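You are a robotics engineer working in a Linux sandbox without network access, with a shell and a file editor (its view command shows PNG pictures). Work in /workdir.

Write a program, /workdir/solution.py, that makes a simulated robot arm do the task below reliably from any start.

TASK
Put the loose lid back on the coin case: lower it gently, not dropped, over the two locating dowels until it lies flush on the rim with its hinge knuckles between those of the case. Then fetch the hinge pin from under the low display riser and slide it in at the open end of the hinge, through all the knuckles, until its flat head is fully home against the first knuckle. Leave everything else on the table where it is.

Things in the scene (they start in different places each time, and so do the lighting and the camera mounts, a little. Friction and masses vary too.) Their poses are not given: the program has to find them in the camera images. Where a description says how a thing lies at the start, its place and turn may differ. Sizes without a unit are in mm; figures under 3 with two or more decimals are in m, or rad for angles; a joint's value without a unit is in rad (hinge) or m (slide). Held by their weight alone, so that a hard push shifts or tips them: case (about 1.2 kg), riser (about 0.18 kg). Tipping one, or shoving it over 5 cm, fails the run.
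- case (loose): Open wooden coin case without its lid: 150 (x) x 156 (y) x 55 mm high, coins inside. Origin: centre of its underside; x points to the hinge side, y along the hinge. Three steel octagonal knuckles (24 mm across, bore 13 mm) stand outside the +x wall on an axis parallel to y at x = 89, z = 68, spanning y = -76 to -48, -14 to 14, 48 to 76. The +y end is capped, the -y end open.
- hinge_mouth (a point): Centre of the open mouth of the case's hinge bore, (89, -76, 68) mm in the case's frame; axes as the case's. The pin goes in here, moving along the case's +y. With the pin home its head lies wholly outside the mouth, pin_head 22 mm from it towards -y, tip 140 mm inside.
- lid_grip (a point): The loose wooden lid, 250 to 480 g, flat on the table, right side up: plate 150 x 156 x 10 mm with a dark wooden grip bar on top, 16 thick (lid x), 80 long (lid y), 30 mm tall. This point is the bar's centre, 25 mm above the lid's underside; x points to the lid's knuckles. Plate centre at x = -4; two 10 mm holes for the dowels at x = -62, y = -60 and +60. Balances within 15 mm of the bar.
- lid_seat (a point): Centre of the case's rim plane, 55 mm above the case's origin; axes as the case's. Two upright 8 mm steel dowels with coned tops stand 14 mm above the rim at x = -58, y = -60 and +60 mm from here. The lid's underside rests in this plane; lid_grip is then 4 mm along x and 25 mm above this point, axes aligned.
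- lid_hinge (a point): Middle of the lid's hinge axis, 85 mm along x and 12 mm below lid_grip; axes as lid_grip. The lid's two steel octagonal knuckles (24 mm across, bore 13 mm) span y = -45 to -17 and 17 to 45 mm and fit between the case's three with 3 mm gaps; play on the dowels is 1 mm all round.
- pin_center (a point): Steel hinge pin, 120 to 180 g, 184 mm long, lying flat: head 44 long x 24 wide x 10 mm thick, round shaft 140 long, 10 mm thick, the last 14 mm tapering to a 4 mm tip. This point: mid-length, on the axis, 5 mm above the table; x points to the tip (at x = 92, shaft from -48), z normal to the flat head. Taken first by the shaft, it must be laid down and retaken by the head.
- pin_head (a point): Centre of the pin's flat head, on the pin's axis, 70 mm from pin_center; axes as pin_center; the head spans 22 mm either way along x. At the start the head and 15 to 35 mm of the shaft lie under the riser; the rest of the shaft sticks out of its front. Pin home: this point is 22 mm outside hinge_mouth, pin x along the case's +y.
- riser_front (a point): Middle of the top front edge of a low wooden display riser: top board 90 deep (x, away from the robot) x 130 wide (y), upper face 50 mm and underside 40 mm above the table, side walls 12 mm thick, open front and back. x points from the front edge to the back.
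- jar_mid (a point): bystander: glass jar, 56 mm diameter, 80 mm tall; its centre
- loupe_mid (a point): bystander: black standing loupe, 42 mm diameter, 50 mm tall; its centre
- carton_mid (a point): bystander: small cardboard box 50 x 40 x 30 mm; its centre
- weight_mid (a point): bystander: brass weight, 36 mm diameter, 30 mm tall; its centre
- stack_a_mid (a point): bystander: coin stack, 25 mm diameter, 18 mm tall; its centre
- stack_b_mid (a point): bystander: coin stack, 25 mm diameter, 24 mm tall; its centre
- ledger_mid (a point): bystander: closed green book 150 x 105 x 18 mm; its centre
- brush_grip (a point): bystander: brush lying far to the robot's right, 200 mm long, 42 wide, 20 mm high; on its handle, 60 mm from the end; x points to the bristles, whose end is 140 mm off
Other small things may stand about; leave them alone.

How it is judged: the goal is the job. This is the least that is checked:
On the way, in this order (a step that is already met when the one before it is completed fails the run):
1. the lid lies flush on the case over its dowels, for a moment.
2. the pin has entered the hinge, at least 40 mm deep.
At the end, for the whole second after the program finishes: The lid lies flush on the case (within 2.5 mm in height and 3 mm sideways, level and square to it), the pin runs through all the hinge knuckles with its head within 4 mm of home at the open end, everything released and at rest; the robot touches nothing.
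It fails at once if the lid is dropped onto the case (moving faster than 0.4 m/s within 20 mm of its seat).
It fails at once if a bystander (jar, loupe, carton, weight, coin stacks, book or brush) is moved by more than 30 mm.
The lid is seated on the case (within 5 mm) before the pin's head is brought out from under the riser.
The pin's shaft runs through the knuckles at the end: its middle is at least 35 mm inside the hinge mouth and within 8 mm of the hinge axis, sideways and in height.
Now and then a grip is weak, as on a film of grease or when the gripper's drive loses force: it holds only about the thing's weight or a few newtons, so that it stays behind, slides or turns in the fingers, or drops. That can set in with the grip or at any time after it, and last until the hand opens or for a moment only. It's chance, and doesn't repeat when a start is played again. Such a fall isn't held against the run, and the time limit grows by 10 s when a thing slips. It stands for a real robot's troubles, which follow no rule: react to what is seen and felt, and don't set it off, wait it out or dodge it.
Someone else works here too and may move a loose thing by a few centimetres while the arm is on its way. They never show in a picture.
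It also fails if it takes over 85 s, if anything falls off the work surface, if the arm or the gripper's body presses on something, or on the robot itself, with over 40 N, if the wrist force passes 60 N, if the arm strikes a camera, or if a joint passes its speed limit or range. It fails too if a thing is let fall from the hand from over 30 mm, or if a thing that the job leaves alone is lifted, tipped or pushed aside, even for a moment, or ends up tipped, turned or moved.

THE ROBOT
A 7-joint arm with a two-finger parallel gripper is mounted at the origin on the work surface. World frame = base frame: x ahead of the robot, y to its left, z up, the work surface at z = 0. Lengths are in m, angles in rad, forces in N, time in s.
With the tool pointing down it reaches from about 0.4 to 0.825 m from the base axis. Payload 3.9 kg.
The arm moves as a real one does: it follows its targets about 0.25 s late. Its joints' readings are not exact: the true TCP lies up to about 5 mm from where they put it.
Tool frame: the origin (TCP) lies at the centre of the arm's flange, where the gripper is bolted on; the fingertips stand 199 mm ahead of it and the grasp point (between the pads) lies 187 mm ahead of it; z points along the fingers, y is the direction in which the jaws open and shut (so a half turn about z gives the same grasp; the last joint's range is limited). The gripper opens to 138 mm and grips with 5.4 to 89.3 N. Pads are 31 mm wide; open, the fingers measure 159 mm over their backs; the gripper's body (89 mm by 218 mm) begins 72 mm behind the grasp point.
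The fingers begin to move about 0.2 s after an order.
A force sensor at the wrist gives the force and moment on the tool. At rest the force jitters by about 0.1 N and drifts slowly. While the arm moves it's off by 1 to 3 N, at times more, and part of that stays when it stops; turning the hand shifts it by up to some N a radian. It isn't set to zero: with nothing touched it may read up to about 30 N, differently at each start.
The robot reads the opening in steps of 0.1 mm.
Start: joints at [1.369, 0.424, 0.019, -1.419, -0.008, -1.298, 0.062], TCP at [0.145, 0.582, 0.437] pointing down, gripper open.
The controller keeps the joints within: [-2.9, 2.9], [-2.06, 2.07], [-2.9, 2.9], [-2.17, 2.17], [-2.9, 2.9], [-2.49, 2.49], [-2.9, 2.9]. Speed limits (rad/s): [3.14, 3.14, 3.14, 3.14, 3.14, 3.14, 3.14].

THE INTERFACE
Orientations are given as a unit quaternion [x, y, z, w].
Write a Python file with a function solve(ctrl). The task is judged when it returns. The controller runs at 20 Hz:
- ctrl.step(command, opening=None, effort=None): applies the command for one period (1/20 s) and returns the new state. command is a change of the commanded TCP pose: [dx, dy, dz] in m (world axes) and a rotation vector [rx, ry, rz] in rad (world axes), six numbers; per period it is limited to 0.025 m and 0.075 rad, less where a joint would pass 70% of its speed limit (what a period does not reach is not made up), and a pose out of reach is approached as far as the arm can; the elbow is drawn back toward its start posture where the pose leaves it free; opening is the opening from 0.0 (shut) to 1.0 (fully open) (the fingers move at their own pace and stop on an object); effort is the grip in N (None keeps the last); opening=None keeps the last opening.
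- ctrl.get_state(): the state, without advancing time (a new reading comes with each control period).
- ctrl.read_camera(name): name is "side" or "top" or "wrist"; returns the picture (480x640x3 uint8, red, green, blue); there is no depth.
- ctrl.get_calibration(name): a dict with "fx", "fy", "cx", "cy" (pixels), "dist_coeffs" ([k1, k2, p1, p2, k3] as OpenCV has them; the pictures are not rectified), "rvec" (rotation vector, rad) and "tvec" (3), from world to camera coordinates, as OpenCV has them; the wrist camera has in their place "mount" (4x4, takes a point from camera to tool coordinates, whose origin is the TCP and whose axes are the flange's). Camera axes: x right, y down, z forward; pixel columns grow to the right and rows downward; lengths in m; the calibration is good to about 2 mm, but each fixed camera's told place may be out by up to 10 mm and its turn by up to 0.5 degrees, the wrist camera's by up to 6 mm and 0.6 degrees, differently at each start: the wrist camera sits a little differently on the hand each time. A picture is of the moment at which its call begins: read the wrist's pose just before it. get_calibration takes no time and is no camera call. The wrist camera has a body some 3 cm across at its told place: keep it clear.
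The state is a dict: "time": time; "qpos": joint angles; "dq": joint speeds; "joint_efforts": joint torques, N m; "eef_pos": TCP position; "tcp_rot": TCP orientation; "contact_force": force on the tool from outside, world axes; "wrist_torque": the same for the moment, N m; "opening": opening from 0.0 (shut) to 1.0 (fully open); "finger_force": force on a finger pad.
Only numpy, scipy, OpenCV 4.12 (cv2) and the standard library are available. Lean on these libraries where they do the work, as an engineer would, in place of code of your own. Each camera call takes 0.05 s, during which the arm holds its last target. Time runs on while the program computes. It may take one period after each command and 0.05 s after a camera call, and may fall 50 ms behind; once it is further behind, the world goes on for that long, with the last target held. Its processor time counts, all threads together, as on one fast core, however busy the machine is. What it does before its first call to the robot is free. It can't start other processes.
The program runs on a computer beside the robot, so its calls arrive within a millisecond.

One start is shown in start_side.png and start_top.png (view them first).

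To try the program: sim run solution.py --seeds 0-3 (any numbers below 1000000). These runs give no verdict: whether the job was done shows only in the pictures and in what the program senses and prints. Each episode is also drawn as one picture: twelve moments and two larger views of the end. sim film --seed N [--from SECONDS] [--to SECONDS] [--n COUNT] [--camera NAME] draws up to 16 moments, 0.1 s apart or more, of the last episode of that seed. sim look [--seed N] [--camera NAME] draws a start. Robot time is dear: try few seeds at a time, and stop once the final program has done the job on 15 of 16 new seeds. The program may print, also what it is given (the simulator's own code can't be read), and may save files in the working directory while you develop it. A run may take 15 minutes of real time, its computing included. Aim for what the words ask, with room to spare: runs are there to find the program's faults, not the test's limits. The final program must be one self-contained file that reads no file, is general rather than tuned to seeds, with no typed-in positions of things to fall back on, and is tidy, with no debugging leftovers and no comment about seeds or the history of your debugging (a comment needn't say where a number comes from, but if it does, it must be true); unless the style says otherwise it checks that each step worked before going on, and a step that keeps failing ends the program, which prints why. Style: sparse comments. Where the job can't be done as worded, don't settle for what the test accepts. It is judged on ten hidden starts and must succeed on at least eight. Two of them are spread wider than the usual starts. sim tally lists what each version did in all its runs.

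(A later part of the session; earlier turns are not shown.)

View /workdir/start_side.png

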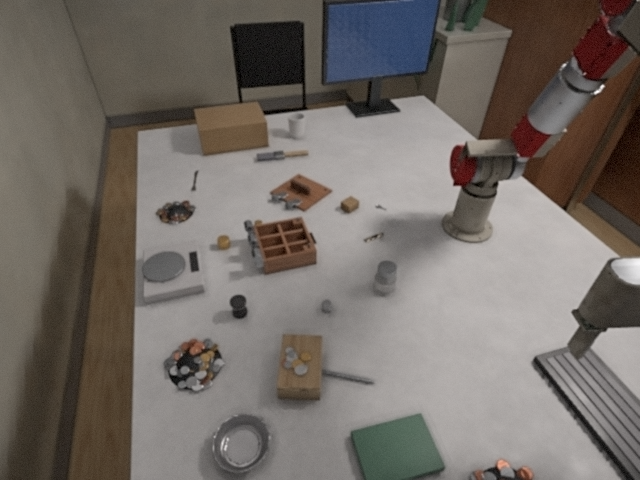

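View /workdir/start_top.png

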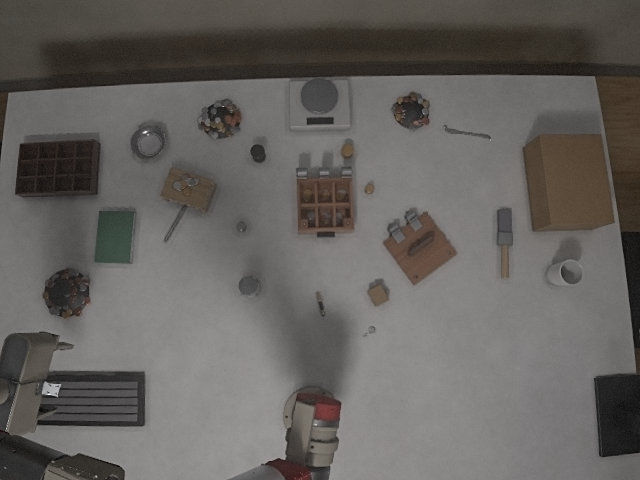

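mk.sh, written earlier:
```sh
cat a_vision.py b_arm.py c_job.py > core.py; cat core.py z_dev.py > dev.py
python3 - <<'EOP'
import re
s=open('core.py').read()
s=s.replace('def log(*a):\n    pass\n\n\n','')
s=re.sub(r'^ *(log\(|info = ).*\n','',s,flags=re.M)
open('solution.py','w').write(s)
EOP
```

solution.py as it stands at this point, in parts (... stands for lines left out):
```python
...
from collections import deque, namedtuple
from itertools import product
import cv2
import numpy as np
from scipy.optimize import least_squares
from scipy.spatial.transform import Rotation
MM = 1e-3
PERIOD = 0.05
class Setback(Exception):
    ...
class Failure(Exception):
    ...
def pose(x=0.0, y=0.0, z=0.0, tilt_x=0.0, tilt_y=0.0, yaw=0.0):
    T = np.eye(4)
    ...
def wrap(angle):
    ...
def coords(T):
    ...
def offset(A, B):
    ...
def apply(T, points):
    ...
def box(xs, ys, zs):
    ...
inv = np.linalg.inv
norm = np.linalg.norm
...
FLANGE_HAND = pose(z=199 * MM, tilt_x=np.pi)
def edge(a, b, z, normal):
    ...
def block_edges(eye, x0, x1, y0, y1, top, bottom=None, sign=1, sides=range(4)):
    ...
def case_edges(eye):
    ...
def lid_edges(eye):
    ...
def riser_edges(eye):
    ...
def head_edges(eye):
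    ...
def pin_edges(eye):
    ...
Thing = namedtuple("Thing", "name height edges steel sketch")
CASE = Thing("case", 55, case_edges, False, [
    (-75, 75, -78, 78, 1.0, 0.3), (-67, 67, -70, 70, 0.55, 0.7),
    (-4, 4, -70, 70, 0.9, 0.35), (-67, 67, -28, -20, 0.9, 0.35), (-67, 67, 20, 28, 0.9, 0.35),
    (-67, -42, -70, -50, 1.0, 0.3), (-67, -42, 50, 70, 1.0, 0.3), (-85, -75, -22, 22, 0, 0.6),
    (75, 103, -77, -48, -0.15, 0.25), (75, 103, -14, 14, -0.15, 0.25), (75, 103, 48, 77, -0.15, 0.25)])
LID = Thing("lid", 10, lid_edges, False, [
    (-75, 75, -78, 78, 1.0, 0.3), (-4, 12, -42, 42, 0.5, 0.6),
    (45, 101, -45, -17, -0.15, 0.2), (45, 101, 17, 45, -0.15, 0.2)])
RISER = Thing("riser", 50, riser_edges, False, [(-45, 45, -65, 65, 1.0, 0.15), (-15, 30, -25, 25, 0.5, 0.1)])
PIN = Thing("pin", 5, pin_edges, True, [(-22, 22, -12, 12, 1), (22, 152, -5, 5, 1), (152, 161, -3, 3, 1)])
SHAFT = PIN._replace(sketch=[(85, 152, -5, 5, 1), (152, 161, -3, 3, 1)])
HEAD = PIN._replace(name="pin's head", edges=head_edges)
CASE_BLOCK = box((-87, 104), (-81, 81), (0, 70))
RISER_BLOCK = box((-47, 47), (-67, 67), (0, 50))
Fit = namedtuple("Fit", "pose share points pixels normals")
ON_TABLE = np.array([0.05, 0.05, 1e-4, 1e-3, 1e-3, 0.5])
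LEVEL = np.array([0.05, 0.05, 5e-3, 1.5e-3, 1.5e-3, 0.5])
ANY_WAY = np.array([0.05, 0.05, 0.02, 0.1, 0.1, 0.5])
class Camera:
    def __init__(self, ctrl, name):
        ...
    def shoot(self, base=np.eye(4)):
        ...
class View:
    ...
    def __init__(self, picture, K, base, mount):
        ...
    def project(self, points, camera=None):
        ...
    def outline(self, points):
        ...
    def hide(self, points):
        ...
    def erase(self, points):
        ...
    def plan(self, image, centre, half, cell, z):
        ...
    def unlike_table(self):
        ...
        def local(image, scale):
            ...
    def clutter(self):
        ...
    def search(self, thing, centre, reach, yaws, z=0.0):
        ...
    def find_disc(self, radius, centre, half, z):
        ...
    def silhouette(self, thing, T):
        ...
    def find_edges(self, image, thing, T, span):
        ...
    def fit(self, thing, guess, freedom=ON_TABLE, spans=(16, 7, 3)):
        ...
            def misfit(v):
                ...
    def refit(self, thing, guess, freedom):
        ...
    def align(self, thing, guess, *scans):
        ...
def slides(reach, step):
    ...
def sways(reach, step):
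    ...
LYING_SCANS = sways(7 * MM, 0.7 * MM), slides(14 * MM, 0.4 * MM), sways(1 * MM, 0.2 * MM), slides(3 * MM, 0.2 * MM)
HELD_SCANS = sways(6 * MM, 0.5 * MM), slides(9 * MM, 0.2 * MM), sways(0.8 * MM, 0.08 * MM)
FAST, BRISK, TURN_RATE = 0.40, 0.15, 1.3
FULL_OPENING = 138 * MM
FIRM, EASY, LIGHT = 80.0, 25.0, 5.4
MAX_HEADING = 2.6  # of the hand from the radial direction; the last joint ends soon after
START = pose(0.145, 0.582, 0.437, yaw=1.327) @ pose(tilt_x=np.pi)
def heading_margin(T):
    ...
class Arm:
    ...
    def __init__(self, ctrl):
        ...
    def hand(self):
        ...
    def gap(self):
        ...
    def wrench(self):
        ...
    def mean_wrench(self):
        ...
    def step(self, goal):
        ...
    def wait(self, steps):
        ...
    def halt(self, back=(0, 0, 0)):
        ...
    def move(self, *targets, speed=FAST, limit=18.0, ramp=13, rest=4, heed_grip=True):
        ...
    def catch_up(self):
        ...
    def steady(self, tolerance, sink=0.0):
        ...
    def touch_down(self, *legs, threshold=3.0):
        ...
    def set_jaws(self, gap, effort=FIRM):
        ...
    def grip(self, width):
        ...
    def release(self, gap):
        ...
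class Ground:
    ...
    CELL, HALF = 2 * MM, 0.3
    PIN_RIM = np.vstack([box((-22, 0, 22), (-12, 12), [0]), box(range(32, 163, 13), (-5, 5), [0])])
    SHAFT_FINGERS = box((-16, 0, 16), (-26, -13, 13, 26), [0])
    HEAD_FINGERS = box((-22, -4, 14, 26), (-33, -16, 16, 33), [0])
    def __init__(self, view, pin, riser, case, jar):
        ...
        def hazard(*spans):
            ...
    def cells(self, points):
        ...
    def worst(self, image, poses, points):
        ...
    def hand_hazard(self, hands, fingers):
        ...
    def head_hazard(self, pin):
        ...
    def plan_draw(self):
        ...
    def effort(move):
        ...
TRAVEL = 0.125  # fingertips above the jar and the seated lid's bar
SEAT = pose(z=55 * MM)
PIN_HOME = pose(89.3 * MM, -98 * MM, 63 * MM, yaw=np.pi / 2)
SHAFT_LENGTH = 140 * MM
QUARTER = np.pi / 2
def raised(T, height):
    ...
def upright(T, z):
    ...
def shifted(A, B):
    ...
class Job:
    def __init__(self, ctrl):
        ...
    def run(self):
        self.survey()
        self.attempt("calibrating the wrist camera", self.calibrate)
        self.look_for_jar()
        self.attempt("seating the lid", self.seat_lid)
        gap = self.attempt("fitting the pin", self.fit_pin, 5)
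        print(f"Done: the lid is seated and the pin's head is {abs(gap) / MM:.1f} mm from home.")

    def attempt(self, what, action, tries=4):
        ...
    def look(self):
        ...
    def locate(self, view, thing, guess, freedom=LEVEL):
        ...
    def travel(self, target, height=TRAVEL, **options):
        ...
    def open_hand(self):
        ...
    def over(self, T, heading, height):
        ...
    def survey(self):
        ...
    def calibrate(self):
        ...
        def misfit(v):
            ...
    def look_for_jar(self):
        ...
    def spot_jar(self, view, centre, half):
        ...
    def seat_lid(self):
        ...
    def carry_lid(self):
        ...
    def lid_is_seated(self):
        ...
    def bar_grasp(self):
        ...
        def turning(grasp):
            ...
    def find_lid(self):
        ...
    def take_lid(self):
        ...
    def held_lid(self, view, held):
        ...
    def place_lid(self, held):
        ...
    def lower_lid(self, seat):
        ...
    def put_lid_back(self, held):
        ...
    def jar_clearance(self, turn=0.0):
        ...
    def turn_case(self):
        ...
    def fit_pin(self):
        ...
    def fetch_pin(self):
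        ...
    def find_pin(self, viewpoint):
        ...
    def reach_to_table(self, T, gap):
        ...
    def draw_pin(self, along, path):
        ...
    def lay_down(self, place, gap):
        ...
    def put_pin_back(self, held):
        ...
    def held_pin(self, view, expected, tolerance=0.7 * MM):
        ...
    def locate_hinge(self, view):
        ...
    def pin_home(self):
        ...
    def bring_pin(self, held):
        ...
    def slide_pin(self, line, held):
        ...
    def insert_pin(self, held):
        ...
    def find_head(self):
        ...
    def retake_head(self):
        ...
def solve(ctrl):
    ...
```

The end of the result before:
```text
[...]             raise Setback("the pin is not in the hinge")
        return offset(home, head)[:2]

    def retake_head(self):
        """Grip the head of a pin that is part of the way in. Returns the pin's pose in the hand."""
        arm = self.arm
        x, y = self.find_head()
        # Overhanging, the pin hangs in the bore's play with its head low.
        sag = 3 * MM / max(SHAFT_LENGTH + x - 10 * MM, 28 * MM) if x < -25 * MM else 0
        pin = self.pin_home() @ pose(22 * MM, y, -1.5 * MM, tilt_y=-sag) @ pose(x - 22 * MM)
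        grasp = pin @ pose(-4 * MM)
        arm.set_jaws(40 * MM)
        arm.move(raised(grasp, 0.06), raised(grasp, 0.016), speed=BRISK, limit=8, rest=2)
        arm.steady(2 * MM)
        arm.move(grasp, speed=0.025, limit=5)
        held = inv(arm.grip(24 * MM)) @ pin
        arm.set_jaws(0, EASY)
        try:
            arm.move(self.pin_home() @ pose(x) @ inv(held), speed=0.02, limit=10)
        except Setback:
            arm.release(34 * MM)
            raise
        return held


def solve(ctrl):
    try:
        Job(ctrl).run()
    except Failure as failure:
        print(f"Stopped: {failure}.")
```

```bash
cd /workdir && sed -i 's/^        self.look_for_jar()$/        self.attempt("looking for the jar", self.look_for_jar)/' c_job.py && sh mk.sh && sim run solution.py --seeds 200-203; sim tally | tail -2
```

```text
seed 200: ran (59.95 s, 0.9 s of it while the program computed)
  peaks (forces smoothed over 0.04 s; joint_speed as a share of its limit): {'wrist_N': 14.09, 'joint_speed': 0.62}
  printed:
    Done: the lid is seated and the pin's head is 1.5 mm from home.
seed 201: ran (69.3 s, 1.0 s of it while the program computed)
  peaks (forces smoothed over 0.04 s; joint_speed as a share of its limit): {'wrist_N': 15.17, 'joint_speed': 0.59}
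  printed:
    43.9 s, fitting the pin: the grip has gone weak
    Done: the lid is seated and the pin's head is 0.5 mm from home.
seed 202: ran (57.48 s, 1.12 s of it while the program computed)
  peaks (forces smoothed over 0.04 s; joint_speed as a share of its limit): {'wrist_N': 8.76, 'joint_speed': 0.59}
  printed:
    Done: the lid is seated and the pin's head is 1.0 mm from home.
seed 203: ran (57.62 s, 0.92 s of it while the program computed)
  peaks (forces smoothed over 0.04 s; joint_speed as a share of its limit): {'wrist_N': 14.23, 'joint_speed': 0.4}; upsets: ['lid was moved 23 mm at 10.1 s']
  printed:
    Done: the lid is seated and the pin's head is 0.5 mm from home.
seed 200 drawn, picture: /workdir/pics/film_29_200.png
seed 201 drawn, picture: /workdir/pics/film_29_201.png
seed 202 drawn, picture: /workdir/pics/film_29_202.png
seed 203 drawn, picture: /workdir/pics/film_29_203.png
4 run
version 14, dev.py: 2 runs, on seeds 58,64; peak wrist force 15 N, highest fall 1 mm, largest shift of a thing to be left alone 0 mm
version 15, solution.py as it stands: 4 runs, on seeds 200-203; peak wrist force 15 N, highest fall 2 mm, largest shift of a thing to be left alone 0 mm
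```

```bash
cd /workdir && cat > ends.py <<'EOF'
import cv2,glob,sys,os,numpy as np
out=[]
for s in sys.argv[1:]:
    f=max(glob.glob(f'pics/film_*_{s}.png'),key=os.path.getmtime); im=cv2.imread(f)
    a=im[675:1020,:600].copy(); cv2.putText(a,s,(5,40),0,.9,(0,255,255),2)
    out.append(np.hstack([a,np.vstack([im[:172,:300],im[450:623,900:]])]))
while len(out)%2: out.append(out[0]*0)
cv2.imwrite('m.png',np.vstack([np.hstack(out[i:i+2]) for i in range(0,len(out),2)]))
EOF
sim run solution.py --seeds 204-207; sim tally | tail -1; python3 ends.py 200 201 202 203 204 205 206 207
```

View /workdir/m.png

```text
seed 204: ran (62.23 s, 1.27 s of it while the program computed)
  peaks (forces smoothed over 0.04 s; joint_speed as a share of its limit): {'wrist_N': 12.55, 'joint_speed': 0.43}
  printed:
    Done: the lid is seated and the pin's head is 1.5 mm from home.
seed 205: ran (70.98 s, 1.33 s of it while the program computed)
  peaks (forces smoothed over 0.04 s; joint_speed as a share of its limit): {'wrist_N': 13.37, 'joint_speed': 0.55}; upsets: ['lid was moved 21 mm at 10.7 s']
  printed:
    45.0 s, fitting the pin: the grip has gone weak
    Done: the lid is seated and the pin's head is 0.5 mm from home.
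seed 206: ran (56.74 s, 1.04 s of it while the program computed)
  peaks (forces smoothed over 0.04 s; joint_speed as a share of its limit): {'wrist_N': 8.97, 'joint_speed': 0.57}; upsets: ['lid was moved 22 mm at 9.0 s']
  printed:
    Done: the lid is seated and the pin's head is 1.0 mm from home.
seed 207: ran (58.2 s, 1.05 s of it while the program computed)
  peaks (forces smoothed over 0.04 s; joint_speed as a share of its limit): {'wrist_N': 7.57, 'joint_speed': 0.48}; upsets: ['lid was moved 16 mm at 8.1 s']
  printed:
    Done: the lid is seated and the pin's head is 0.5 mm from home.
seed 204 drawn, picture: /workdir/pics/film_33_204.png
seed 205 drawn, picture: /workdir/pics/film_33_205.png
seed 206 drawn, picture: /workdir/pics/film_33_206.png
seed 207 drawn, picture: /workdir/pics/film_33_207.png
4 run
version 15, solution.py as it stands: 8 runs, on seeds 200-207; peak wrist force 15 N, highest fall 2 mm, largest shift of a thing to be left alone 0 mm
```

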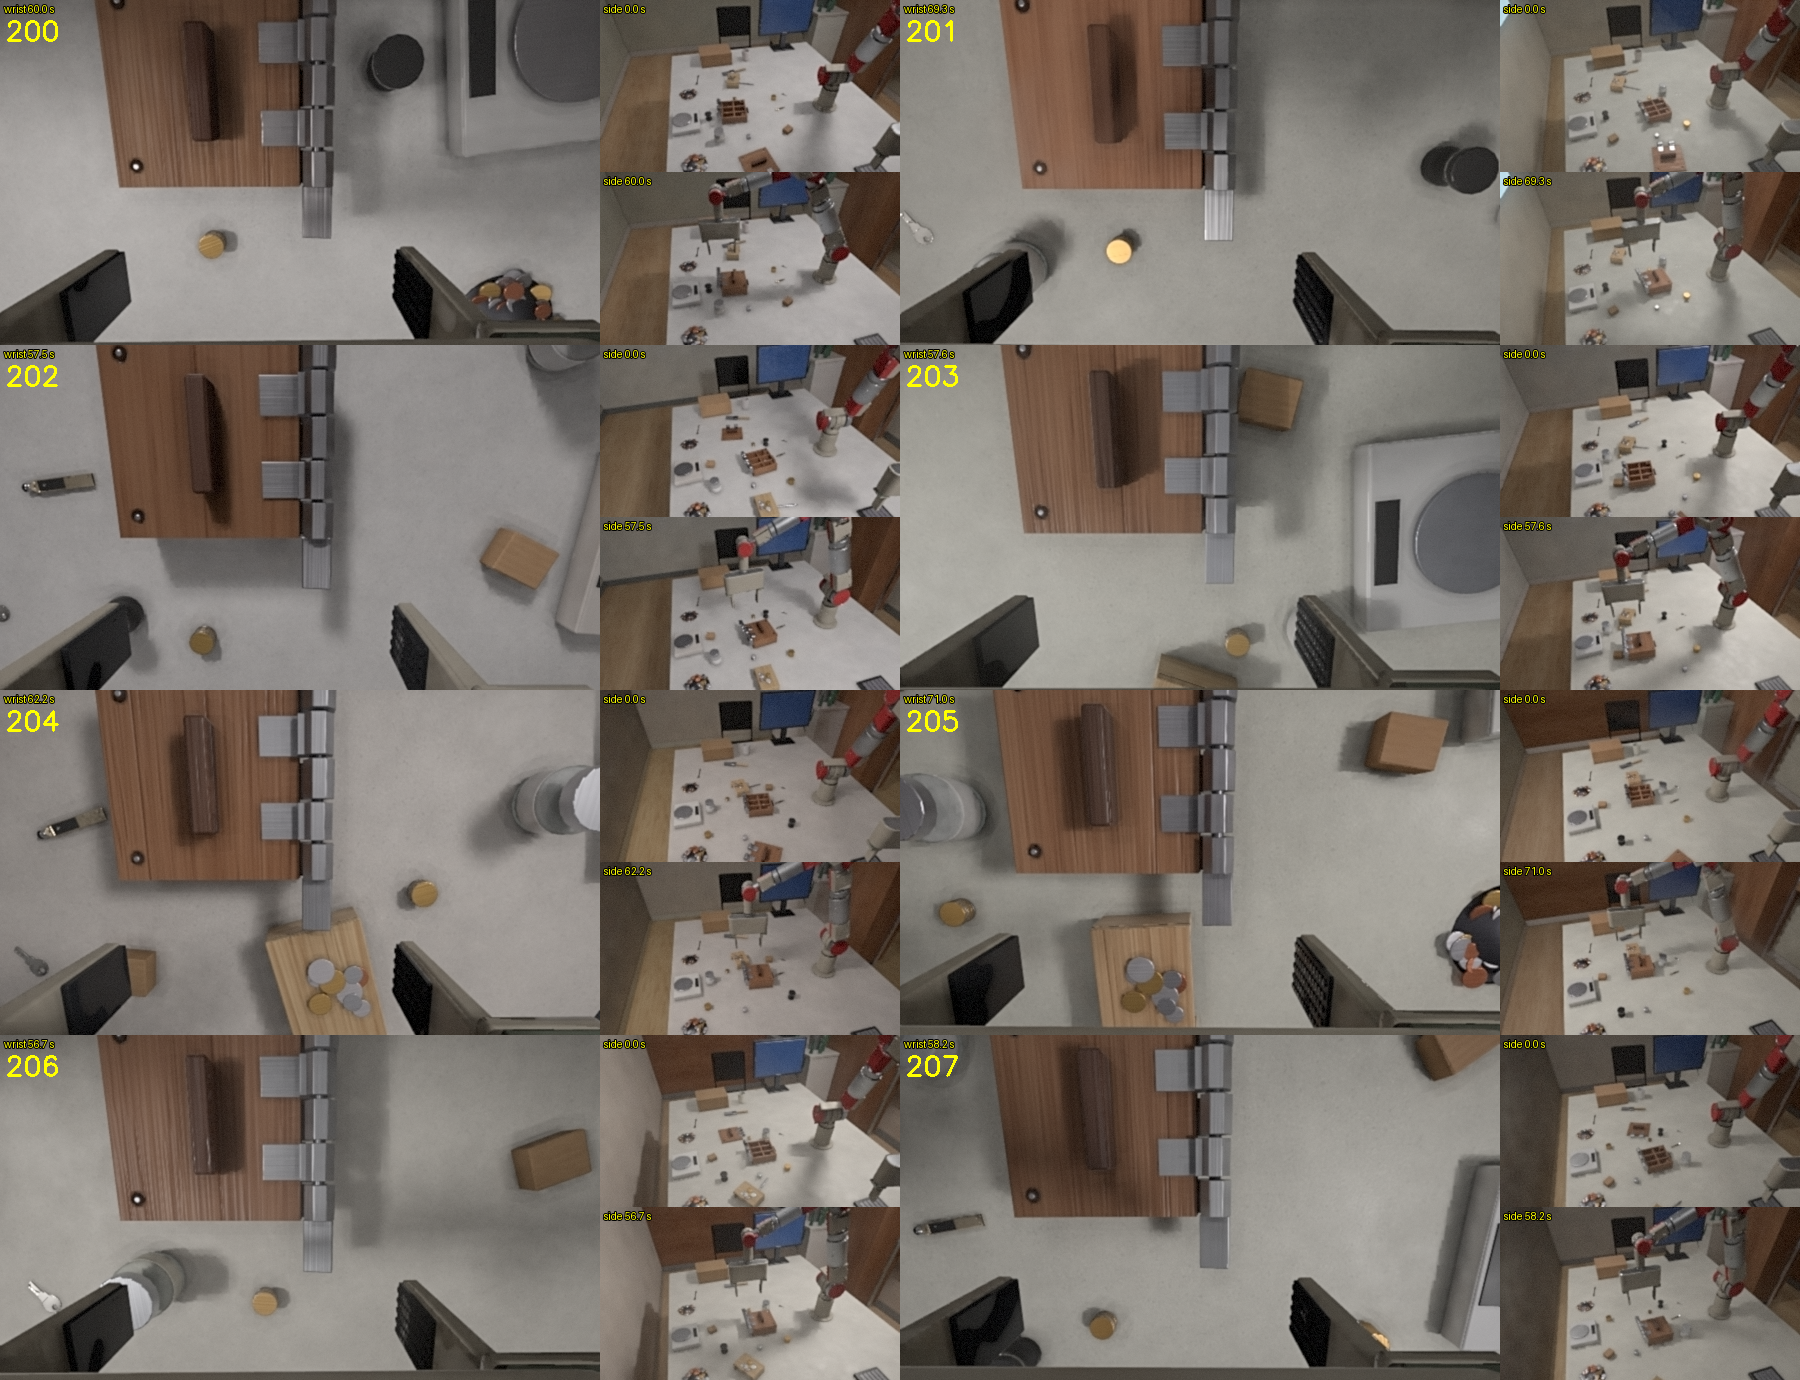

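```bash
cd /workdir && sim run solution.py --seeds 208-211; sim tally | tail -1
```

```text
seed 208: ran (57.43 s, 1.13 s of it while the program computed)
  peaks (forces smoothed over 0.04 s; joint_speed as a share of its limit): {'wrist_N': 6.49, 'joint_speed': 0.56}
  printed:
    Done: the lid is seated and the pin's head is 1.5 mm from home.
seed 209: ran (60.28 s, 1.23 s of it while the program computed)
  peaks (forces smoothed over 0.04 s; joint_speed as a share of its limit): {'wrist_N': 8.91, 'joint_speed': 0.52}
  printed:
    Done: the lid is seated and the pin's head is 1.0 mm from home.
seed 210: ran (60.96 s, 1.16 s of it while the program computed)
  peaks (forces smoothed over 0.04 s; joint_speed as a share of its limit): {'wrist_N': 8.91, 'joint_speed': 0.65}; upsets: ['lid was moved 23 mm at 9.6 s']
  printed:
    Done: the lid is seated and the pin's head is 1.0 mm from home.
seed 211: ran (71.08 s, 1.23 s of it while the program computed)
  peaks (forces smoothed over 0.04 s; joint_speed as a share of its limit): {'wrist_N': 17.58, 'joint_speed': 0.5}; upsets: ['lid was moved 22 mm at 9.8 s']
  printed:
    32.7 s, fitting the pin: the grip has gone weak
    Done: the lid is seated and the pin's head is 1.0 mm from home.
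seed 208 drawn, picture: /workdir/pics/film_37_208.png
seed 209 drawn, picture: /workdir/pics/film_37_209.png
seed 210 drawn, picture: /workdir/pics/film_37_210.png
seed 211 drawn, picture: /workdir/pics/film_37_211.png
4 run
version 15, solution.py as it stands: 12 runs, on seeds 200-211; peak wrist force 18 N, highest fall 2 mm, largest shift of a thing to be left alone 0 mm
```

```bash
cd /workdir && sim run solution.py --seeds 212-215; sim tally; python3 ends.py 208 209 210 211 212 213 214 215
```

View /workdir/m.png

```text
seed 212: ran (56.1 s, 1.05 s of it while the program computed)
  peaks (forces smoothed over 0.04 s; joint_speed as a share of its limit): {'wrist_N': 9.04, 'joint_speed': 0.45}
  printed:
    Done: the lid is seated and the pin's head is 1.5 mm from home.
seed 213: ran (75.13 s, 1.62 s of it while the program computed)
  peaks (forces smoothed over 0.04 s; joint_speed as a share of its limit): {'wrist_N': 13.91, 'joint_speed': 0.59}
  printed:
    30.8 s, fitting the pin: the grip has gone weak
    51.0 s, fitting the pin: the grip has gone weak
    Done: the lid is seated and the pin's head is 0.5 mm from home.
seed 214: ran (66.9 s, 1.4 s of it while the program computed)
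  peaks (forces smoothed over 0.04 s; joint_speed as a share of its limit): {'wrist_N': 8.91, 'joint_speed': 0.63}; upsets: ['lid was moved 24 mm at 9.6 s']
  printed:
    44.7 s, fitting the pin: the grip has gone weak
    Done: the lid is seated and the pin's head is 1.5 mm from home.
seed 215: ran (79.98 s, 2.08 s of it while the program computed)
  peaks (forces smoothed over 0.04 s; joint_speed as a share of its limit): {'wrist_N': 14.47, 'joint_speed': 0.53}; upsets: ['lid was moved 25 mm at 9.8 s']
  printed:
    20.0 s, seating the lid: the grip has gone weak
    42.8 s, fitting the pin: the grip has gone weak
    Done: the lid is seated and the pin's head is 0.0 mm from home.
seed 212 drawn, picture: /workdir/pics/film_41_212.png
seed 213 drawn, picture: /workdir/pics/film_41_213.png
seed 214 drawn, picture: /workdir/pics/film_41_214.png
seed 215 drawn, picture: /workdir/pics/film_41_215.png
4 run
versions 1-3: 3 runs
version 4, dev.py: 1 runs, on seeds 0; peak wrist force 15 N, highest fall 29 mm, largest shift of a thing to be left alone 0 mm
version 5, dev.py: 2 runs, on seeds 0-1; peak wrist force 10 N, highest fall 0 mm, largest shift of a thing to be left alone 0 mm
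version 6, dev.py: 3 runs, on seeds 2-4; peak wrist force 35 N, highest fall 0 mm, largest shift of a thing to be left alone 0 mm
version 7, dev.py: 3 runs, on seeds 2-4; peak wrist force 13 N, highest fall 1 mm, largest shift of a thing to be left alone 0 mm
version 8, inj_12.py: 1 runs, on seeds 25; peak wrist force 14 N, highest fall 38 mm, largest shift of a thing to be left alone 0 mm
version 9, inj_13.py: 1 runs, on seeds 58; peak wrist force 16 N, highest fall 1 mm, largest shift of a thing to be left alone 34 mm
version 10, inj_15.py: 1 runs, on seeds 14; peak wrist force 16 N, highest fall 31 mm, largest shift of a thing to be left alone 0 mm
version 11, inj_14.py: 1 runs, on seeds 52; peak wrist force 29 N, highest fall 94 mm, largest shift of a thing to be left alone 22 mm
version 12, dev.py: 4 runs, on seeds 100-103; peak wrist force 14 N, highest fall 1 mm, largest shift of a thing to be left alone 0 mm
version 13, dev.py: 3 runs, on seeds 41,58,64; peak wrist force 15 N, highest fall 2 mm, largest shift of a thing to be left alone 37 mm
version 14, dev.py: 2 runs, on seeds 58,64; peak wrist force 15 N, highest fall 1 mm, largest shift of a thing to be left alone 0 mm
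version 15, solution.py as it stands: 16 runs, on seeds 200-215; peak wrist force 18 N, highest fall 2 mm, largest shift of a thing to be left alone 0 mm
```

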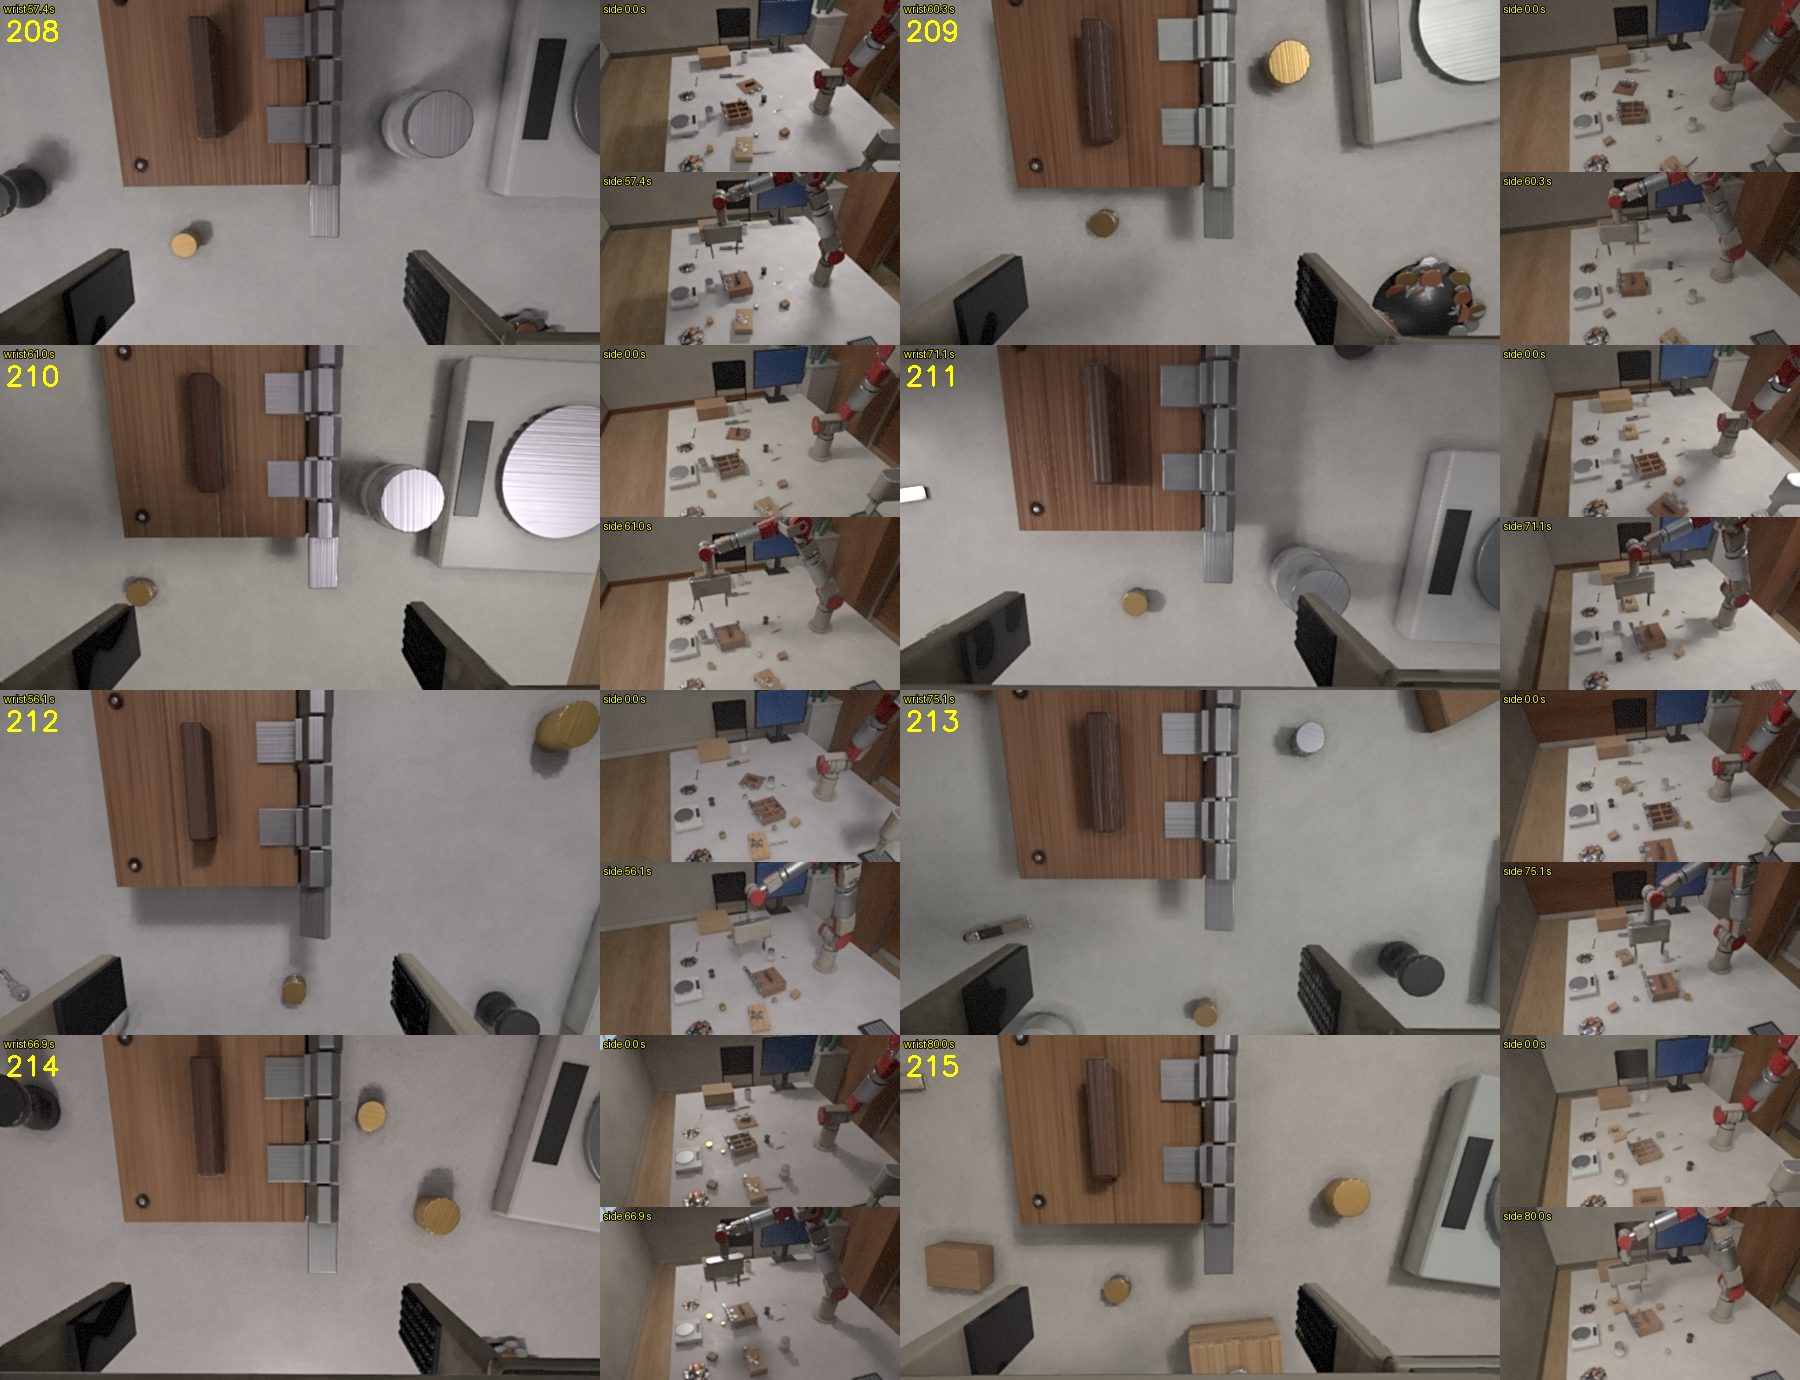

